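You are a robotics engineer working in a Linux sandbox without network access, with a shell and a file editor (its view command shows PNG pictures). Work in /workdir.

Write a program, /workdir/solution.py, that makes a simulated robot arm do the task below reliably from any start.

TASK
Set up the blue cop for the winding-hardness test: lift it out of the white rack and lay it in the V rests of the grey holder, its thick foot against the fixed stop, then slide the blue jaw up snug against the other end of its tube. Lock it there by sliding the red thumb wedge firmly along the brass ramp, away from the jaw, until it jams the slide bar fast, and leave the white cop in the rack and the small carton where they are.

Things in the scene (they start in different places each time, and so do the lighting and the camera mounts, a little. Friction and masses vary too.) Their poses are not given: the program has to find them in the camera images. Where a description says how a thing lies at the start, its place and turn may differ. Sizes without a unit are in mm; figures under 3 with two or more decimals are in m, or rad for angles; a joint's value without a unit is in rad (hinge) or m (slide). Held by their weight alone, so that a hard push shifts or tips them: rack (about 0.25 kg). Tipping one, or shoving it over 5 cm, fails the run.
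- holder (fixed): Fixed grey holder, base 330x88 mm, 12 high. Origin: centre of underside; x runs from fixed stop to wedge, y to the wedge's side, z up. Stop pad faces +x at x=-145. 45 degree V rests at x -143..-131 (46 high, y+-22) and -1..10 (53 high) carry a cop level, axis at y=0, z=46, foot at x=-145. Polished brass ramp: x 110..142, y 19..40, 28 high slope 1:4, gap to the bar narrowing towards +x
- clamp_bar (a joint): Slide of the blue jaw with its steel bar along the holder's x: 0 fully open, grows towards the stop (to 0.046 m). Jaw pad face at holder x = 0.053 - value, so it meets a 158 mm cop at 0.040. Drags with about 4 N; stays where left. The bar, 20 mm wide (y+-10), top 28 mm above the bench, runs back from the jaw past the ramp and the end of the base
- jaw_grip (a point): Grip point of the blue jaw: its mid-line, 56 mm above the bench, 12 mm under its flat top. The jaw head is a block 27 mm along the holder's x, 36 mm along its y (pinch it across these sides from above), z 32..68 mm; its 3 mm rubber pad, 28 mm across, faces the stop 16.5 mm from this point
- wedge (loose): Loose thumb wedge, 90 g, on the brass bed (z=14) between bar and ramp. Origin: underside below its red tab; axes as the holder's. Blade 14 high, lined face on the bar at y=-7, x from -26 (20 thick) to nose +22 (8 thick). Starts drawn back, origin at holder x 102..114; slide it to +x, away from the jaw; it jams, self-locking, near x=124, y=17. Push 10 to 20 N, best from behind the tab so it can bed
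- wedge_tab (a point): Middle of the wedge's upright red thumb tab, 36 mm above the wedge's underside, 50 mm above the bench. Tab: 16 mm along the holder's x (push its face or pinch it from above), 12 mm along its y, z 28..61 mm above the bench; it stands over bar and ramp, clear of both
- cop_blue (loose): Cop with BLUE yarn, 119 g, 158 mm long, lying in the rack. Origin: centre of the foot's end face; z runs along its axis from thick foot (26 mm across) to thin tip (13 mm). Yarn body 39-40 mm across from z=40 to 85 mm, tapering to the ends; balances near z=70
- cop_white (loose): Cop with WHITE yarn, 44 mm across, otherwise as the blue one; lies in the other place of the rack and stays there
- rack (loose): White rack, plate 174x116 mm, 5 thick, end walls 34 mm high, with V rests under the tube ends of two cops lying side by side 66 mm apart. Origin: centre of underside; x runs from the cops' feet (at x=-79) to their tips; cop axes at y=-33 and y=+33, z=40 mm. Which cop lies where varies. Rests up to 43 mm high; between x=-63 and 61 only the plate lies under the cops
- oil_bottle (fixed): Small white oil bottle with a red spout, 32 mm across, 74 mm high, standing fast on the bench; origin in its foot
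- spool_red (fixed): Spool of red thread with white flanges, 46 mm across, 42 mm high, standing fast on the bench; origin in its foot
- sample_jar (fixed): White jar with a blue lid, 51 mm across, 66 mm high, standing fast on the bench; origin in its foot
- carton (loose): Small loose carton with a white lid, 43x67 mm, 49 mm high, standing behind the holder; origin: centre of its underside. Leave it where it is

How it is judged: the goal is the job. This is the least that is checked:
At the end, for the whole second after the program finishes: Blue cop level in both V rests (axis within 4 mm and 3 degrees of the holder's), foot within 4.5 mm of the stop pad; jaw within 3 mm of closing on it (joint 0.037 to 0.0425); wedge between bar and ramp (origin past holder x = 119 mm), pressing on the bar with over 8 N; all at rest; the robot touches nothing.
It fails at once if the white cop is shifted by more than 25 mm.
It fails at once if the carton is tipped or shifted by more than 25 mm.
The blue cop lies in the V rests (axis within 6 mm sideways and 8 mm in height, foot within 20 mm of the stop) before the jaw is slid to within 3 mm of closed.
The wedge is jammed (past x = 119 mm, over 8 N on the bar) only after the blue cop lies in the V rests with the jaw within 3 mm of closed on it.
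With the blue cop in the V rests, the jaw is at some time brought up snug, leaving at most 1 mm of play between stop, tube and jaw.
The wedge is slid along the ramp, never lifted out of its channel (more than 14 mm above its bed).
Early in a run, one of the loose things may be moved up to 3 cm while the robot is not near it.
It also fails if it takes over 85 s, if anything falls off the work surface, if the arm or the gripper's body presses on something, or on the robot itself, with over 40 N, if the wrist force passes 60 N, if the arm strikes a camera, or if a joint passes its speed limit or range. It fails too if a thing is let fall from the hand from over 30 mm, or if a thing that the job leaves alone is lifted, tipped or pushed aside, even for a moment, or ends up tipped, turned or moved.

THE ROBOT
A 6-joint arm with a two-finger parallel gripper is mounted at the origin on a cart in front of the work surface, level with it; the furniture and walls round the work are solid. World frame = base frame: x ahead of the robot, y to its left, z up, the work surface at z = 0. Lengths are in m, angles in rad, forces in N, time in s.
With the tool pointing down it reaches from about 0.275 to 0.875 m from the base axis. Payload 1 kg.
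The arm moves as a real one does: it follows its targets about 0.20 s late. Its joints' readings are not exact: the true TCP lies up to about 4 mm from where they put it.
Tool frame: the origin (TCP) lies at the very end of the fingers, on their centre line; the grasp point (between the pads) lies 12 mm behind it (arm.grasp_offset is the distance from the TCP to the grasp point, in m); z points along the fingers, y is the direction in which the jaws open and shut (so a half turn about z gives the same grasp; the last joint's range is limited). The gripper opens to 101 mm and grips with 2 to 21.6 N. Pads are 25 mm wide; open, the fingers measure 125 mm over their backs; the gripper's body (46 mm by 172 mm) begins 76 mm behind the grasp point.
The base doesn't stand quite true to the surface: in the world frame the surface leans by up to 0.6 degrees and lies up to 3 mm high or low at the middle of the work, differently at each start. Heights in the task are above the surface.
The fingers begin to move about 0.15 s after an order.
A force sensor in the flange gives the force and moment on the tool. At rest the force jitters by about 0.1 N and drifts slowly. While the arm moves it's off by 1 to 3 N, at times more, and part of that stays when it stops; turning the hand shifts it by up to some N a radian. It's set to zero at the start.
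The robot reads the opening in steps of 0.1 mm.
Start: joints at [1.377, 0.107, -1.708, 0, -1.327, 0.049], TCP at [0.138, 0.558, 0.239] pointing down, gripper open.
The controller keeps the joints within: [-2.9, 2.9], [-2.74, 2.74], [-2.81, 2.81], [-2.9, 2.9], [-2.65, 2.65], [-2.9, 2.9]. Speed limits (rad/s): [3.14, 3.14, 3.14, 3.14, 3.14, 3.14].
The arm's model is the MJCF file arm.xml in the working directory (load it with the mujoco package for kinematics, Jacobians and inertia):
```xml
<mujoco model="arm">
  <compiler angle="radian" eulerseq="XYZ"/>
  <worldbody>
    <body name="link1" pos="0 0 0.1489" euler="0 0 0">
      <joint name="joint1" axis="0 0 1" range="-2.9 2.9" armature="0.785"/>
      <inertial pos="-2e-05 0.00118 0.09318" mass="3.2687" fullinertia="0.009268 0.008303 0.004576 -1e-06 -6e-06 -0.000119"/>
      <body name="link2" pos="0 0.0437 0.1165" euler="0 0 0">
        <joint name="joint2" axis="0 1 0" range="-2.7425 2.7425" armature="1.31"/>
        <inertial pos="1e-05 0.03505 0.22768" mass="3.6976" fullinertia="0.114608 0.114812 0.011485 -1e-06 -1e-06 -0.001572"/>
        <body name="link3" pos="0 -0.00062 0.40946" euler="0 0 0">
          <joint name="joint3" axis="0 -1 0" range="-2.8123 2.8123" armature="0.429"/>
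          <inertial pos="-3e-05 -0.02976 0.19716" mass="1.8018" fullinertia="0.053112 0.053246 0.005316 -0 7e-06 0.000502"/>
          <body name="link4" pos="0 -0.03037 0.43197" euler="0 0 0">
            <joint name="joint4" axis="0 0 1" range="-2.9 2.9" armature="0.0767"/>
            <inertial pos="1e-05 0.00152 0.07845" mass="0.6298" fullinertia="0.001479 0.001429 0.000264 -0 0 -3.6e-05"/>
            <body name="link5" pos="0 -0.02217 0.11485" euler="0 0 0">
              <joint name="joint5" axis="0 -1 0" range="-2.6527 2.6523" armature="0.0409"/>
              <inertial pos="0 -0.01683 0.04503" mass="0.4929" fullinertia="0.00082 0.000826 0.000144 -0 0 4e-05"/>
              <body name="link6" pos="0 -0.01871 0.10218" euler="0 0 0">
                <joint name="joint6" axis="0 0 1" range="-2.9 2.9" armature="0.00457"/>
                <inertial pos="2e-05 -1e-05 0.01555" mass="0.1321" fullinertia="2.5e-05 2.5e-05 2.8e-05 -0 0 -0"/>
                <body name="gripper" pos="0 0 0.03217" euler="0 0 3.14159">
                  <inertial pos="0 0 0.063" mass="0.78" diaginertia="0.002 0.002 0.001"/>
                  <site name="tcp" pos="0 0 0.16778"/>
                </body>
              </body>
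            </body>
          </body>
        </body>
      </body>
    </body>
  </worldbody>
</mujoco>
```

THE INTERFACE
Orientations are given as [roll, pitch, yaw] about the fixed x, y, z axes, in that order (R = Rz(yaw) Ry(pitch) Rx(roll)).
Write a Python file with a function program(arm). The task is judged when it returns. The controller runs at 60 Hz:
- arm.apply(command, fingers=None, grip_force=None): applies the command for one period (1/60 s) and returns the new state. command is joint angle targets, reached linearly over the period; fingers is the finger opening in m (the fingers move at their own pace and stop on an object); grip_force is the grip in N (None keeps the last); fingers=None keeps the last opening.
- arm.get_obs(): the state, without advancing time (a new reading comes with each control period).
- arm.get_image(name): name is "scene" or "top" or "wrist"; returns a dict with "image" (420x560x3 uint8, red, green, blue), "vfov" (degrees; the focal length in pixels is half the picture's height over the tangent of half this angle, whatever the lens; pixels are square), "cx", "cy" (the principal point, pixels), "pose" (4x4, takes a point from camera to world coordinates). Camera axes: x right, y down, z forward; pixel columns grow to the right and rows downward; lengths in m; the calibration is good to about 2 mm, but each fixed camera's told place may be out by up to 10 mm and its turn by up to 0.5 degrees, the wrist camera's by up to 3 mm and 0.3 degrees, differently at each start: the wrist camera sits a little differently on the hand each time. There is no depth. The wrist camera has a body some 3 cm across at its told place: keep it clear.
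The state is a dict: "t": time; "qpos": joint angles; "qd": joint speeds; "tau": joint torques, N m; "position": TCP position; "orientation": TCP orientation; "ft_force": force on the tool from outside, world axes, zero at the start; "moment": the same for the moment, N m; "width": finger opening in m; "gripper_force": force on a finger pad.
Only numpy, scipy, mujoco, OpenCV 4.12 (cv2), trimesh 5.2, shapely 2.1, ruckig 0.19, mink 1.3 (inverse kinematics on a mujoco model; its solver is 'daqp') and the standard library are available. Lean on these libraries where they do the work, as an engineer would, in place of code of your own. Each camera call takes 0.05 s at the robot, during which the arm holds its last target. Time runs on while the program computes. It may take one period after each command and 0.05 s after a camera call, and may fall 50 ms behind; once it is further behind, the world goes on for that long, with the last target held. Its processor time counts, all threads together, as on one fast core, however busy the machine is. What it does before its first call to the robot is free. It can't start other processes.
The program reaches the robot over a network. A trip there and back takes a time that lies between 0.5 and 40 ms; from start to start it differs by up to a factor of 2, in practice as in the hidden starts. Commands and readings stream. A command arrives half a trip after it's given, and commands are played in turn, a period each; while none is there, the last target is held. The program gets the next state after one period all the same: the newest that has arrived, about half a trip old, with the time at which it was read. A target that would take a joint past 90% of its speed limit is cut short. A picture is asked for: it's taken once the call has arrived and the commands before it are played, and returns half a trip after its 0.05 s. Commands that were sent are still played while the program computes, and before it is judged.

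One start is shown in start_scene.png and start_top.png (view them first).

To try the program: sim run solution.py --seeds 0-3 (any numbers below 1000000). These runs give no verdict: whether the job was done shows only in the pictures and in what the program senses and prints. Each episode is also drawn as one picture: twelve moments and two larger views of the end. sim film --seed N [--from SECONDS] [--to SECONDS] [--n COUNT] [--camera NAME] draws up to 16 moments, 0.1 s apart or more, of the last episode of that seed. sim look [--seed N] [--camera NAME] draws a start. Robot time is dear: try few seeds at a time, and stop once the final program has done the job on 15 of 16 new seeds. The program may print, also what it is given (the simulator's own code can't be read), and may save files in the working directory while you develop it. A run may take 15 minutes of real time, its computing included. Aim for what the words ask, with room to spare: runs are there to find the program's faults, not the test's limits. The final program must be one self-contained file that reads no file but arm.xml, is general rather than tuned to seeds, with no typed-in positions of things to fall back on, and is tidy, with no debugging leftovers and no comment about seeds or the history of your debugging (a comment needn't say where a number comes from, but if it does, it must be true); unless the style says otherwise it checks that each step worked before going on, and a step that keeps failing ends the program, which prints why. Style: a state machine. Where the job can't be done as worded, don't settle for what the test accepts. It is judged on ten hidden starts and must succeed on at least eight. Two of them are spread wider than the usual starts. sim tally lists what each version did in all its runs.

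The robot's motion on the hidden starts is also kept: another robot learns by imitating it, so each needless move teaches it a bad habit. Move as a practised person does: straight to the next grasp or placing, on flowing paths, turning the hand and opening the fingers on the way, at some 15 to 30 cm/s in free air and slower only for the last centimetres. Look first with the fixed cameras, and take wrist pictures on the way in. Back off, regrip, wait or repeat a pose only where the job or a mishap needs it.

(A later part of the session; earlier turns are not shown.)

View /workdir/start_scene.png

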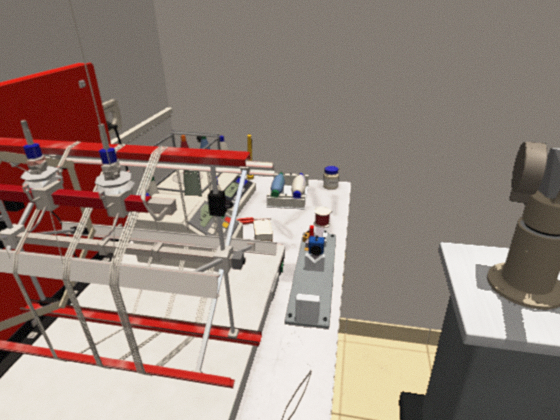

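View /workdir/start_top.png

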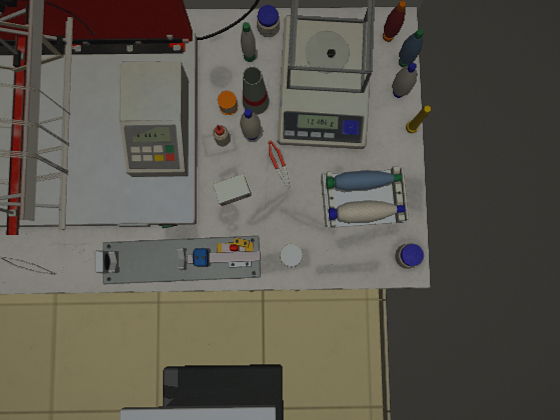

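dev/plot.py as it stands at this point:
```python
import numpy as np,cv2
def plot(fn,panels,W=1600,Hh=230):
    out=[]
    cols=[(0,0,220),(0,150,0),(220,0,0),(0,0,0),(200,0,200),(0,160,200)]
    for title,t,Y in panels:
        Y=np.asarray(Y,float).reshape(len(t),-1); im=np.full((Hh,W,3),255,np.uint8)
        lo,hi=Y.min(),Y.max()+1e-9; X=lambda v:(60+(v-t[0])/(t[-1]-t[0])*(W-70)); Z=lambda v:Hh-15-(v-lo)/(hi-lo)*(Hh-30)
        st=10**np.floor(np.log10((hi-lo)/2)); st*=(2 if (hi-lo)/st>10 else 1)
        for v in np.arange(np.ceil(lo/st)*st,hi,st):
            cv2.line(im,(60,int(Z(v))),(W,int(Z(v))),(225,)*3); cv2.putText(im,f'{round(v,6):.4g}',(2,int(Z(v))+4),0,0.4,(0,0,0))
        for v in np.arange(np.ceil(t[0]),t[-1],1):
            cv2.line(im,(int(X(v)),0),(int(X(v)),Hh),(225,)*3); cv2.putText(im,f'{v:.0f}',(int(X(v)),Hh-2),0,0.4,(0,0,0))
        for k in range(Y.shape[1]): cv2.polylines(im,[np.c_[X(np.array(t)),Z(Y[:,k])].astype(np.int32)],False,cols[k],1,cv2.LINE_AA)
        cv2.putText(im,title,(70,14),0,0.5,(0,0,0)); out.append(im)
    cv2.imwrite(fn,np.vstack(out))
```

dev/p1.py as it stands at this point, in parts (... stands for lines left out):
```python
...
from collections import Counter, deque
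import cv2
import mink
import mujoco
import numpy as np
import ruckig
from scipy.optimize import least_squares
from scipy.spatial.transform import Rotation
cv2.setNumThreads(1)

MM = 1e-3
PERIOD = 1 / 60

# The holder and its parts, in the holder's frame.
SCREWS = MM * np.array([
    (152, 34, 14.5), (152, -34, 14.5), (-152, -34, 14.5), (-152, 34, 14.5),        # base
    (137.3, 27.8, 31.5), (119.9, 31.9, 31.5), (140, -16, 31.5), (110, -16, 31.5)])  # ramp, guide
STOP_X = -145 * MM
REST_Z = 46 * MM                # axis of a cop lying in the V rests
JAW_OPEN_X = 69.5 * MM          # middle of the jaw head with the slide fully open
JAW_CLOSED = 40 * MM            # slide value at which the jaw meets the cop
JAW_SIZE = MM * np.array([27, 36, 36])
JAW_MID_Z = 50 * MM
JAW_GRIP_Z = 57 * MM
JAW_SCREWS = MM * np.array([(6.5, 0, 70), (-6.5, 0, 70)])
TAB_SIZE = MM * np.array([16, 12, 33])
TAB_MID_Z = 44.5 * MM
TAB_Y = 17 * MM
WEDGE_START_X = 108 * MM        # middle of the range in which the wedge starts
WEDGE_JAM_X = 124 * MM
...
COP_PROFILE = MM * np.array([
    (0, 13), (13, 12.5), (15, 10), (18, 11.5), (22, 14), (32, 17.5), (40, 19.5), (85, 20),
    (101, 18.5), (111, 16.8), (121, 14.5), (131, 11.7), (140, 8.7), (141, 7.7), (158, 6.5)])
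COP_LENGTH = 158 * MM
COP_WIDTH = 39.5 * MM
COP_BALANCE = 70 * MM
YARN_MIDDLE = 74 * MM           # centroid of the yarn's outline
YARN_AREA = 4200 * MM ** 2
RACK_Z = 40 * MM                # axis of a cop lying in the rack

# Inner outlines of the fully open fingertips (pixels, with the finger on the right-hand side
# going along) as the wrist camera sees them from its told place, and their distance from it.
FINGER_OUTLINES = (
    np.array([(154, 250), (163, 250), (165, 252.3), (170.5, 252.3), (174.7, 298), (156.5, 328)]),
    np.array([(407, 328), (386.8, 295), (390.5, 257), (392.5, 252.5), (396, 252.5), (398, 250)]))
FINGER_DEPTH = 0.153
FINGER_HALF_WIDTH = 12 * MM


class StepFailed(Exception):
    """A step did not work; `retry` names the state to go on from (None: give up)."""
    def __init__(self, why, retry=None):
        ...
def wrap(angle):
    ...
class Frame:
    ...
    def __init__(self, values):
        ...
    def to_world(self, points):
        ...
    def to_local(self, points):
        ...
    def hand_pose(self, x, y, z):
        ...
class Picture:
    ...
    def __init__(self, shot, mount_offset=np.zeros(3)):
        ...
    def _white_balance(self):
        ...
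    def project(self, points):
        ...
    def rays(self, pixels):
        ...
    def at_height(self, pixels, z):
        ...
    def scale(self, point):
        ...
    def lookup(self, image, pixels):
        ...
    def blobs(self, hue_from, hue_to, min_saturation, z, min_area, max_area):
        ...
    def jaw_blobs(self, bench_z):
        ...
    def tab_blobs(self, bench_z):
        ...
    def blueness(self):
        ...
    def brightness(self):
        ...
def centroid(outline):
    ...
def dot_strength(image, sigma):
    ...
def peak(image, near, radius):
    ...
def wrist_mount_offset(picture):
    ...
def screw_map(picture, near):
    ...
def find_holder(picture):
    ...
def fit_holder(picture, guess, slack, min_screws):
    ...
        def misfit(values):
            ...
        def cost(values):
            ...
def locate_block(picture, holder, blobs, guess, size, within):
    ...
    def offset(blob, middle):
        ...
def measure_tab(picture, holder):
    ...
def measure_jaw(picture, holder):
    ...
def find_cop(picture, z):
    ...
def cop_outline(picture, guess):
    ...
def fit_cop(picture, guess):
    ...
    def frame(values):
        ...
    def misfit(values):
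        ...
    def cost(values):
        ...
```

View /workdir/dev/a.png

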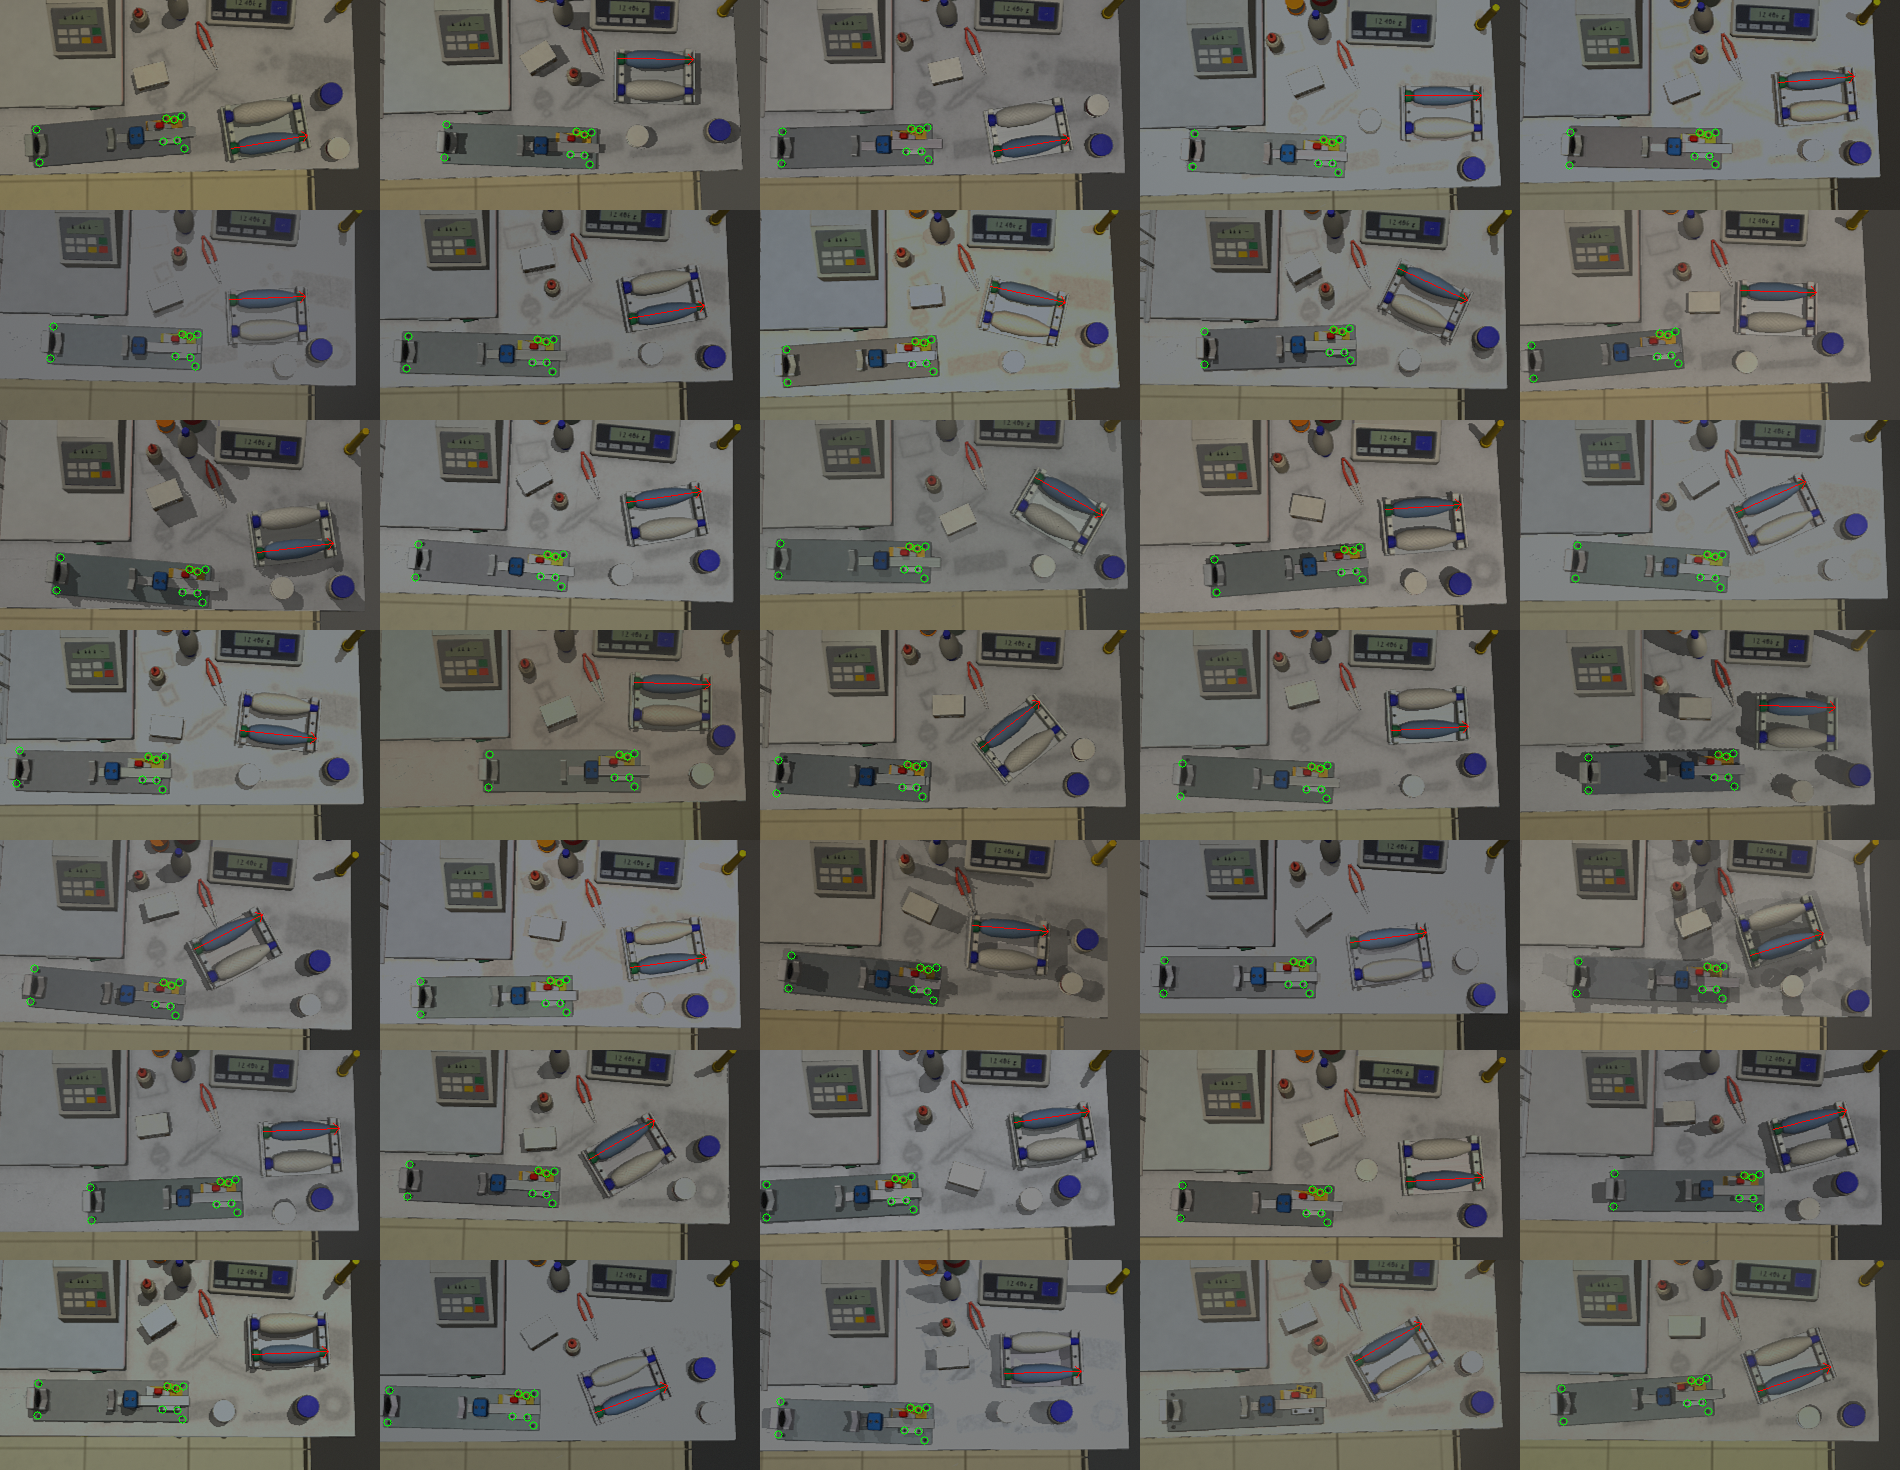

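```bash
cd /workdir; python3 - <<'E'
s=open('dev/p1.py').read()
s=s.replace("""    (152, 34, 14.5), (152, -34, 14.5), (-152, -34, 14.5), (-152, 34, 14.5),        # base
    (137.3, 27.8, 31.5), (119.9, 31.9, 31.5), (140, -16, 31.5), (110, -16, 31.5)])  # ramp, guide""",
"""    (151, 34, 14.5), (151, -34, 14.5), (-151, -34, 14.5), (-151, 34, 14.5),        # base
    (136.3, 27.6, 32), (119, 31.7, 32), (139.3, -15.8, 32), (109, -15.8, 32)])     # ramp, guide""")
s=s.replace("""    np.array([(154, 250), (163, 250), (165, 252.3), (170.5, 252.3), (174.7, 298), (156.5, 328)]),
    np.array([(407, 328), (386.8, 295), (390.5, 257), (392.5, 252.5), (396, 252.5), (398, 250)]))""",
"""    np.array([(154.3, 250), (163.3, 250), (165.3, 252.3), (170.8, 252.3), (175, 298),
              (156.8, 328)]),
    np.array([(408.9, 328), (388.7, 295), (392.4, 257), (394.4, 252.5), (397.9, 252.5),
              (399.9, 250)]))""")
s+='''

# ---------------------------------------------------------------------------- moving

UP = np.array([0.0, 0.0, 1.0])


class Leg:
    """One straight, jerk-limited displacement of the hand. Legs that overlap in time add up."""

    TURN_RATE, ACCELERATION, JERK = 1.5, 0.8, 5.0

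    def __init__(self, shift, speed):
        self.shift, self.time = shift, 0.0
        self.length = max(np.linalg.norm(shift[:3]), abs(shift[3]) * speed / self.TURN_RATE, 1e-5)
        task = ruckig.InputParameter(1)
        task.current_position, task.target_position = [0.0], [self.length]
        task.max_velocity, task.max_acceleration = [speed], [self.ACCELERATION]
        task.max_jerk = [self.JERK]
        self.profile = ruckig.Trajectory(1)
        ruckig.Ruckig(1).calculate(task, self.profile)
        self.brakes_at = max(self.length / speed, self.profile.duration / 2)

    def remaining(self):
        return self.shift * (1 - self.profile.at_time(self.time)[0][0] / self.length)


class Hand:
    """Streams hand poses to the arm and keeps track of what the hand feels."""

    def __init__(self, arm):
        self.arm = arm
        model = mujoco.MjModel.from_xml_path("arm.xml")
        self.configuration = mink.Configuration(model)
        self.task = mink.FrameTask("tcp", "site", position_cost=1.0, orientation_cost=0.3)
        self.limits = [mink.ConfigurationLimit(model)]
        self.state = arm.get_obs()
        self.forces = deque([self.state["ft_force"]], maxlen=12)
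        self.force_zero = np.zeros(3)
        self.opening, self.grip = None, 20.0
        self.legs = []
        self.goal = np.append(self.position, self.state["orientation"][2])
        self.configuration.update(self.state["qpos"])
        self.start_lean = self.state["qpos"] - self._joints(self.goal)

    @property
    def position(self):
        return self.state["position"]

    @property
    def width(self):
        return self.state["width"]

    def force(self, readings=3):
        return np.mean(list(self.forces)[-readings:], axis=0) - self.force_zero

    def tare(self):
        self.force_zero = np.mean(self.forces, axis=0)

    def _joints(self, pose):
        self.task.set_target(mink.SE3.from_rotation_and_translation(
            mink.SO3.from_rpy_radians(np.pi, 0.0, pose[3]), pose[:3]))
        for _ in range(2):
            step = mink.solve_ik(self.configuration, [self.task], 1.0, "daqp", limits=self.limits)
            self.configuration.integrate_inplace(step, 1.0)
        return self.configuration.q

    def tick(self):
        for leg in self.legs:
            leg.time += PERIOD
        self.legs = [leg for leg in self.legs if leg.time < leg.profile.duration]
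        self.start_lean *= 0.93
        joints = self._joints(self.goal - sum(leg.remaining() for leg in self.legs))
        self.state = self.arm.apply(joints + self.start_lean, self.opening, self.grip)
        self.forces.append(self.state["ft_force"])

    def head_for(self, pose, speed):
        """Start towards a pose, on top of any motion still under way."""
        bearing = np.arctan2(pose[1], pose[0])      # the last joint turns the hand from here
        goal = np.append(pose[:3], bearing + wrap(pose[3] - bearing))
        self.legs.append(Leg(goal - self.goal, speed))
        self.goal = goal

    def shift(self, offset, speed):
        self.head_for(self.goal + np.append(offset, 0), speed)

    def stop(self):
        """Drop the motion under way and hold the place the hand has reached."""
        self.goal = np.append(self.position,
                              (self.goal - sum(leg.remaining() for leg in self.legs))[3])
        self.legs = []

    def run(self, until, guard=np.inf, patience=1.5):
        """Move on until a condition holds, or until `patience` seconds after the last leg.

        Returns False, having stopped, if the force passes `guard` on the way.
        """
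        while not until() and patience > 0:
            self.tick()
            patience -= PERIOD * (not self.legs)
            if np.linalg.norm(self.force()) > guard:
                self.stop()
                return False
        return True

    def flow(self, guard=np.inf):
        """Move on until the next leg can blend in."""
        return self.run(lambda: all(leg.time >= leg.brakes_at for leg in self.legs), guard)

    def arrive(self, within, guard=np.inf):
        """Move on until the hand itself is near its goal."""
        return self.run(lambda: np.linalg.norm(self.goal[:3] - self.position) < within, guard)

    def wait(self, seconds):
        for _ in range(round(seconds / PERIOD)):
            self.tick()

    def press(self, direction, force, travel, speed):
        """Feel forward until pushing with `force`; False if `travel` is used up first."""
        while -self.force(6) @ direction < force:
            if travel < 0:
                return False
            step = PERIOD * speed * np.clip(1 + self.force() @ direction / (1.2 * force), -0.5, 1)
            self.goal[:3] += step * direction
            travel -= max(step, PERIOD * speed / 10)
            self.tick()
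        return True

    def ease_off(self, direction):
        """Take back the lead that the goal has over the hand in a direction."""
        self.goal[:3] -= direction * ((self.goal[:3] - self.position) @ direction)

    def pinch(self, width):
        """Shut the fingers; True if they stop on something about this wide."""
        self.opening = 0.0
        widths = deque([np.inf], maxlen=5)
        for _ in range(round(1.5 / PERIOD)):
            self.tick()
            widths.append(self.width)
            if self.state["gripper_force"] > self.grip / 2 and np.ptp(widths) < 0.3 * MM:
                break
        return abs(self.width - width) < 4 * MM

    def let_go(self, opening):
        """Open the fingers and wait until they are off what they held."""
        clear = min(self.width + 6 * MM, opening - MM)
        self.opening = opening
        self.run(lambda: self.width > clear)


# ---------------------------------------------------------------------------- the job

FREE_SPEED, NEAR_SPEED, CLOSE_SPEED = 0.28, 0.15, 0.08
SURVEY_Z, HOVER_Z, CARRY_Z = 0.20, 0.14, 0.115      # TCP heights above the bench
WEDGE_PUSH_Z = 35 * MM
COP_OPENING, JAW_OPENING, FULL_OPENING = 54 * MM, 60 * MM, 101 * MM
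BUMP_FORCE, TOUCH_FORCE, SNUG_FORCE, WEDGE_FORCE = 12.0, 3.0, 5.0, 15.0
MAX_FAILURES = 3

# Spread of a holder frame's values before the survey, and after it.
ROUGH_SLACK = np.array([10 * MM, 10 * MM, 6 * MM, 0.006, 0.006, 0.03])
FINE_SLACK = np.array([2 * MM, 2 * MM, 2 * MM, 0.002, 0.002, 0.002])


class Job:
    """The state machine: each state is a method that returns the next one, or None at the end."""

    def __init__(self, arm):
        self.arm = arm
        self.hand = Hand(arm)
        self.mount_offset = None    # of the wrist camera
        self.holder = None          # Frame
        self.cop = None             # Frame: origin at the foot, x to the tip
        self.jaw = None             # value of the slide
        self.tab = None             # place of the wedge's tab in the holder's frame

    def run(self):
        state, failures = self.look, Counter()
        while state:
            try:
                state = state()
            except StepFailed as failure:
                name = state.__name__
                failures[name] += 1
                print(f"{name} failed: {failure}")
                if failure.retry is None or failures[name] >= MAX_FAILURES:
                    print(f"Giving up at step {name}: {failure}")
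                    self.hand.arrive(MM)
                    return
                state = failure.retry

    def wrist_picture(self):
        return Picture(self.arm.get_image("wrist"), self.mount_offset)

    def tcp(self):
        """The TCP in the holder's frame."""
        return self.holder.to_local(self.hand.position)

    def rise(self, z):
        """Start straight up to a height above the bench, if lower."""
        self.hand.shift(UP * max(0, self.holder.origin[2] + z - self.hand.goal[2]), NEAR_SPEED)
        self.hand.flow()

    def grasp_pose(self, above=0.0):
        return self.cop.hand_pose(COP_BALANCE, 0, above - self.arm.grasp_offset)

    def see_clamp(self):
        """Measure the holder's wedge end, the jaw and the wedge from close by."""
        picture = self.wrist_picture()
        self.holder = fit_holder(picture, self.holder, FINE_SLACK, 3) or self.holder
        return measure_jaw(picture, self.holder), measure_tab(picture, self.holder)

    def look(self):
        """Find holder and cop with the top camera; calibrate the wrist camera on the fingers."""
        picture = Picture(self.arm.get_image("top"))
        self.holder, self.cop = find_holder(picture), find_cop(picture, RACK_Z)
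        if not (self.holder and self.cop):
            raise StepFailed(f"no {'blue cop' if self.holder else 'holder'} in sight", self.look)
        self.mount_offset = wrist_mount_offset(Picture(self.arm.get_image("wrist")))
        if self.mount_offset is None:
            raise StepFailed("the wrist camera does not show the fingertips", self.look)
        return self.survey

    def survey(self):
        """Pass along the holder on the way to the rack, and measure it in passing."""
        hand, rough = self.hand, self.holder
        hand.head_for(rough.hand_pose(-10 * MM, 0, SURVEY_Z), FREE_SPEED)
        hand.flow()
        hand.head_for(rough.hand_pose(95 * MM, 0, SURVEY_Z), NEAR_SPEED)
        hand.run(lambda: 0 < self.tcp()[0] - 25 * MM < 25 * MM)
        picture = self.wrist_picture()
        found = find_holder(picture)
        holder = found and fit_holder(picture, found, ROUGH_SLACK, 6)
        self.jaw = holder and measure_jaw(picture, holder)
        if self.jaw is None:
            raise StepFailed("the wrist camera cannot make out the holder", self.survey)
        self.holder = holder
        # The top camera is out by about as much at the rack as at the holder.
        self.cop = Frame(self.cop.values + np.append(holder.origin - rough.origin, (0, 0, 0)))
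        hand.flow()
        return self.reach_cop

    def see_cop(self):
        picture = self.wrist_picture()
        rough = find_cop(picture, self.cop.origin[2])
        cop = rough and fit_cop(picture, rough)
        self.cop = cop or self.cop
        return cop is not None

    def reach_cop(self):
        """Come down over the cop, correcting from a far and a near wrist picture."""
        hand = self.hand
        hand.opening = COP_OPENING
        hand.head_for(self.grasp_pose(HOVER_Z - RACK_Z), FREE_SPEED)
        hand.flow()
        seen_far = self.see_cop()
        hand.head_for(self.grasp_pose(45 * MM), 0.10)
        hand.run(lambda: hand.position[2] < self.grasp_pose(75 * MM)[2])
        if not self.see_cop():
            self.rise(SURVEY_Z)
            if not seen_far:
                self.see_cop()
            raise StepFailed("the wrist camera cannot make out the blue cop", self.reach_cop)
        hand.head_for(self.grasp_pose(45 * MM), CLOSE_SPEED)
        hand.flow()
        return self.grasp_cop

    def grasp_cop(self):
        hand = self.hand
        hand.tare()
        hand.head_for(self.grasp_pose(), CLOSE_SPEED)
        if not hand.arrive(2 * MM, BUMP_FORCE):
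            self.rise(HOVER_Z)
            raise StepFailed("the fingers met something on the way down", self.reach_cop)
        if not hand.pinch(COP_WIDTH):
            why = f"the fingers shut to {hand.width / MM:.1f} mm"
            hand.let_go(COP_OPENING)
            self.rise(HOVER_Z)
            raise StepFailed(why, self.reach_cop)
        return self.carry_cop

    def carry_cop(self):
        """Lift the cop and bring it just over the V rests, its foot a little off the stop."""
        hand = self.hand
        x = STOP_X + COP_BALANCE + min(4 * MM, (JAW_CLOSED - self.jaw) / 2)
        self.rise(CARRY_Z)
        hand.head_for(self.holder.hand_pose(x, 0, CARRY_Z), FREE_SPEED)
        hand.flow()
        if abs(hand.width - COP_WIDTH) > 4 * MM:
            raise StepFailed("the cop slipped out of the fingers")
        hand.tare()
        hand.head_for(self.holder.hand_pose(x, 0, REST_Z - self.arm.grasp_offset + 4 * MM), 0.12)
        if not hand.arrive(3 * MM, BUMP_FORCE):
            raise StepFailed("the cop met something above the V rests", self.carry_cop)
        return self.seat_cop

    def seat_cop(self):
        """Lower the cop into the V rests, slide its foot up to the stop and let go."""
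        hand, forward = self.hand, self.holder.axes[:, 0]
        hand.tare()
        if not hand.press(-UP, TOUCH_FORCE, 14 * MM, 0.010):
            raise StepFailed("the cop found no V rests to lie in", self.carry_cop)
        hand.ease_off(UP)
        if not hand.press(-forward, TOUCH_FORCE, 12 * MM, 0.010):
            raise StepFailed("the cop's foot found no stop", self.carry_cop)
        hand.ease_off(forward)
        hand.let_go(JAW_OPENING)
        seat = Frame([*self.holder.to_world((STOP_X, 0, REST_Z)), *self.holder.values[3:]])
        cop = fit_cop(self.wrist_picture(), seat)
        ends = cop and seat.to_local(cop.to_world([(0, 0, 0), (COP_LENGTH, 0, 0)]))
        print("ends", None if cop is None else (ends / MM).round(1).tolist())
        if cop is None or np.abs(ends[:, 1:]).max() > 5 * MM:
            self.cop = cop or seat
            self.rise(HOVER_Z)
            raise StepFailed("the cop does not lie in the V rests", self.reach_cop)
        return self.grip_jaw

    def grip_jaw(self):
        """Run the open fingers along the cop and over the V rest, and pinch the jaw."""
        hand = self.hand
        hand.opening = JAW_OPENING
        hand.tare()
        hand.head_for(self.holder.hand_pose(JAW_OPEN_X - self.jaw - 10 * MM, 0, 70 * MM), NEAR_SPEED)
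        clear = hand.arrive(15 * MM, BUMP_FORCE)
        jaw, _ = self.see_clamp()
        self.jaw = self.jaw if jaw is None else jaw
        if clear:
            hand.head_for(self.holder.hand_pose(JAW_OPEN_X - self.jaw + 2 * MM, 0,
                                                JAW_GRIP_Z - self.arm.grasp_offset), CLOSE_SPEED)
            clear = hand.arrive(2 * MM, BUMP_FORCE)
        hand.tare()
        if not (clear and hand.pinch(JAW_SIZE[1])):
            hand.let_go(JAW_OPENING)
            self.rise(90 * MM)
            raise StepFailed("the fingers did not get hold of the jaw", self.grip_jaw)
        return self.close_jaw

    def close_jaw(self):
        """Slide the jaw up until it presses on the cop's tube with more than its drag."""
        hand, forward = self.hand, self.holder.axes[:, 0]
        hand.shift(-forward * max(0, JAW_CLOSED - self.jaw - 2.5 * MM), 0.04)
        hand.arrive(2 * MM, 2 * BUMP_FORCE)
        drag = np.clip(hand.force(12) @ forward, 4.0, 8.0)
        pressed = hand.press(-forward, drag + SNUG_FORCE, 12 * MM, 0.006)
        hand.ease_off(forward)
        hand.let_go(JAW_OPENING)
        jaw, self.tab = self.see_clamp()
        print("jaw", drag, pressed, self.jaw, jaw, self.tab)
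        self.jaw = self.jaw if jaw is None else jaw
        if not pressed or abs(self.jaw - JAW_CLOSED) > 2 * MM:
            raise StepFailed(f"the jaw stands at {self.jaw / MM:.1f} mm", self.grip_jaw)
        return self.jam_wedge

    def jam_wedge(self):
        """Back the fingers off the jaw, shut them, and push the tab from behind."""
        hand, forward = self.hand, self.holder.axes[:, 0]
        if self.tab is None:
            raise StepFailed("the wedge is not in its channel")
        behind = TAB_SIZE[0] / 2 + FINGER_HALF_WIDTH
        clear_x = JAW_OPEN_X - self.jaw + JAW_SIZE[0] / 2 + FINGER_HALF_WIDTH + 5 * MM
        hand.tare()
        hand.head_for(self.holder.hand_pose(clear_x + 4 * MM, 0, 42 * MM), CLOSE_SPEED)
        hand.run(lambda: self.tcp()[0] > clear_x - 12 * MM)
        hand.opening = 0.0
        hand.head_for(self.holder.hand_pose(self.tab[0] - behind - 6 * MM, self.tab[1],
                                            WEDGE_PUSH_Z), 0.04)
        hand.run(lambda: hand.width < 3 * MM, BUMP_FORCE)
        hand.flow(BUMP_FORCE)
        hand.tare()
        hand.head_for(self.holder.hand_pose(WEDGE_JAM_X - behind - 3 * MM, TAB_Y, WEDGE_PUSH_Z),
                      0.03)
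        hand.arrive(2 * MM, BUMP_FORCE)
        pressed = hand.press(forward, WEDGE_FORCE, 15 * MM, 0.006)
        print("wedge", pressed, self.tcp(), hand.force())
        hand.ease_off(forward)
        hand.shift(-forward * 8 * MM, CLOSE_SPEED)
        hand.flow()
        if not pressed:
            raise StepFailed("the wedge did not jam")
        return self.inspect

    def inspect(self):
        """Lift the hand clear and see that wedge and jaw are where they belong."""
        hand = self.hand
        hand.head_for(self.holder.hand_pose(75 * MM, 0, 0.11), NEAR_SPEED)
        hand.run(lambda: self.tcp()[2] > 45 * MM)
        hand.opening = FULL_OPENING
        hand.arrive(2 * MM)
        jaw, tab = self.see_clamp()
        print("end", jaw, tab)
        return None


def program(arm):
    Job(arm).run()
'''
open('solution.py','w').write(s)
E
cat > dev/hook.py <<'E'


import pickle as _p, os as _os, time as _t, sys as _sys
class _Log:
    def __init__(s,arm): s.arm=arm; s.grasp_offset=arm.grasp_offset; s.log=[]; s.pics=[]; s.job=None
    def state(s):
        f=_sys._getframe(); n=''
        while f:
            if f.f_back and f.f_back.f_code.co_qualname=='Job.run': n=f.f_code.co_name
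            f=f.f_back
        return n
    def get_obs(s): return s.arm.get_obs()
    def apply(s,q,fingers=None,grip_force=None):
        o=s.arm.apply(q,fingers,grip_force); h=s.job.hand
        s.log.append(dict(o,cmd=h.goal-sum(l.remaining() for l in h.legs),zero=h.force_zero,st=s.state(),H=s.job.holder.values)); return o
    def get_image(s,n):
        c=s.arm.get_image(n); j=s.job
        s.pics.append(dict(c,name=n,st=s.state(),t=s.arm.get_obs()['t'],H=j.holder and j.holder.values,cop=j.cop and j.cop.values,off=j.mount_offset)); return c
def program(arm):
    L=_Log(arm); L.job=Job(L)
    try: L.job.run()
    finally:
        n=f'r_{int(_t.time())%100000}_{_os.getpid()}'; print('log',n)
        _p.dump((L.log,L.pics),open(f'/workdir/dev/logs/{n}.pkl','wb'))
E
mkdir -p dev/logs
cat > dev/go.sh <<'E'
cd /workdir; cat solution.py dev/hook.py > dev/logged.py; sim run dev/logged.py --seeds $1 | tee dev/last.txt
python3 - <<'P'
import re,os
t=open('dev/last.txt').read()
for s,n in re.findall(r'seed (\d+): .*?log (r_\w+)',t,re.S):
    os.system(f'cp dev/logs/{n}.pkl dev/logs/seed{s}.pkl')
P
E
cat > dev/show.py <<'E'
import sys,pickle,numpy as np,cv2
sys.path.insert(0,'/workdir')
from solution import *
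from plot import plot
log,pics=pickle.load(open(f'dev/logs/seed{sys.argv[1]}.pkl','rb'))
t0,t1=(float(sys.argv[2]),float(sys.argv[3])) if len(sys.argv)>2 else (0,99)
prev=None
for l in log:
    if l['st']!=prev: print(l['st'],round(l['t'],2),end='; '); prev=l['st']
print([ (p['st'],round(p['t'],2)) for p in pics])
log=[l for l in log if t0<=l['t']<=t1]
g=lambda k:np.array([l[k] for l in log]); t=g('t'); H=Frame(log[-1]['H'])
pos=H.to_local(g('position'))*1e3; cmd=H.to_local(g('cmd')[:,:3])*1e3
v=np.linalg.norm(pos[2:]-pos[:-2],axis=1)/np.maximum(t[2:]-t[:-2],1e-3)
plot('dev/a.png',[('x',t,np.c_[pos[:,0],cmd[:,0]]),('y,z',t,np.c_[pos[:,1:],cmd[:,1:]]),('cmd-pos',t,np.clip(cmd-pos,-5,5)),('F-zero',t,(g('ft_force')-g('zero'))@H.axes),('speed',t[1:-1],v),('width, gf',t,np.c_[g('width')*1e3,g('gripper_force')])])
ims=[p['image'][...,::-1].copy() for p in pics if p['name']=='wrist'][1:]
ims+=[ims[0]*0]*(-len(ims)%3)
cv2.imwrite('dev/b.png',np.vstack([np.hstack(ims[i:i+3]) for i in range(0,len(ims),3)]))
E
bash dev/go.sh 1; python3 dev/show.py 1
```

```text
seed 1: ran (29.24 s, 0.07 s of it while the program computed)
  peaks (forces smoothed over 0.04 s; joint_speed as a share of its limit): {'wrist_N': 16.0, 'joint_speed': 0.49}
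  printed:
    ends [[-0.7, 0.8, -2.9], [157.3, 0.9, -2.9]]
    jaw 4.662343086898834 True 0.009569953867739213 0.038500817933859975 [0.10634242 0.01682814 0.0445    ]
    wedge True [0.1048486  0.01644773 0.03561143] [-2.49673598 14.8086908   6.28297513]
    end 0.03809003803305841 [0.12552792 0.01653761 0.0445    ]
    log r_20494_2652
seed 1 drawn, picture: /workdir/pics/film_7_1.png
1 run
survey 0.13; reach_cop 3.01; grasp_cop 7.49; carry_cop 8.79; seat_cop 11.84; grip_jaw 14.07; close_jaw 16.48; jam_wedge 19.88; inspect 26.78; [('look', 0.06), ('look', 0.12), ('survey', 2.92), ('reach_cop', 3.95), ('reach_cop', 5.38), ('seat_cop', 14.06), ('grip_jaw', 15.29), ('close_jaw', 19.87), ('inspect', 27.88)]
```

View /workdir/pics/film_7_1.png

View /workdir/dev/a.png

View /workdir/dev/b.png

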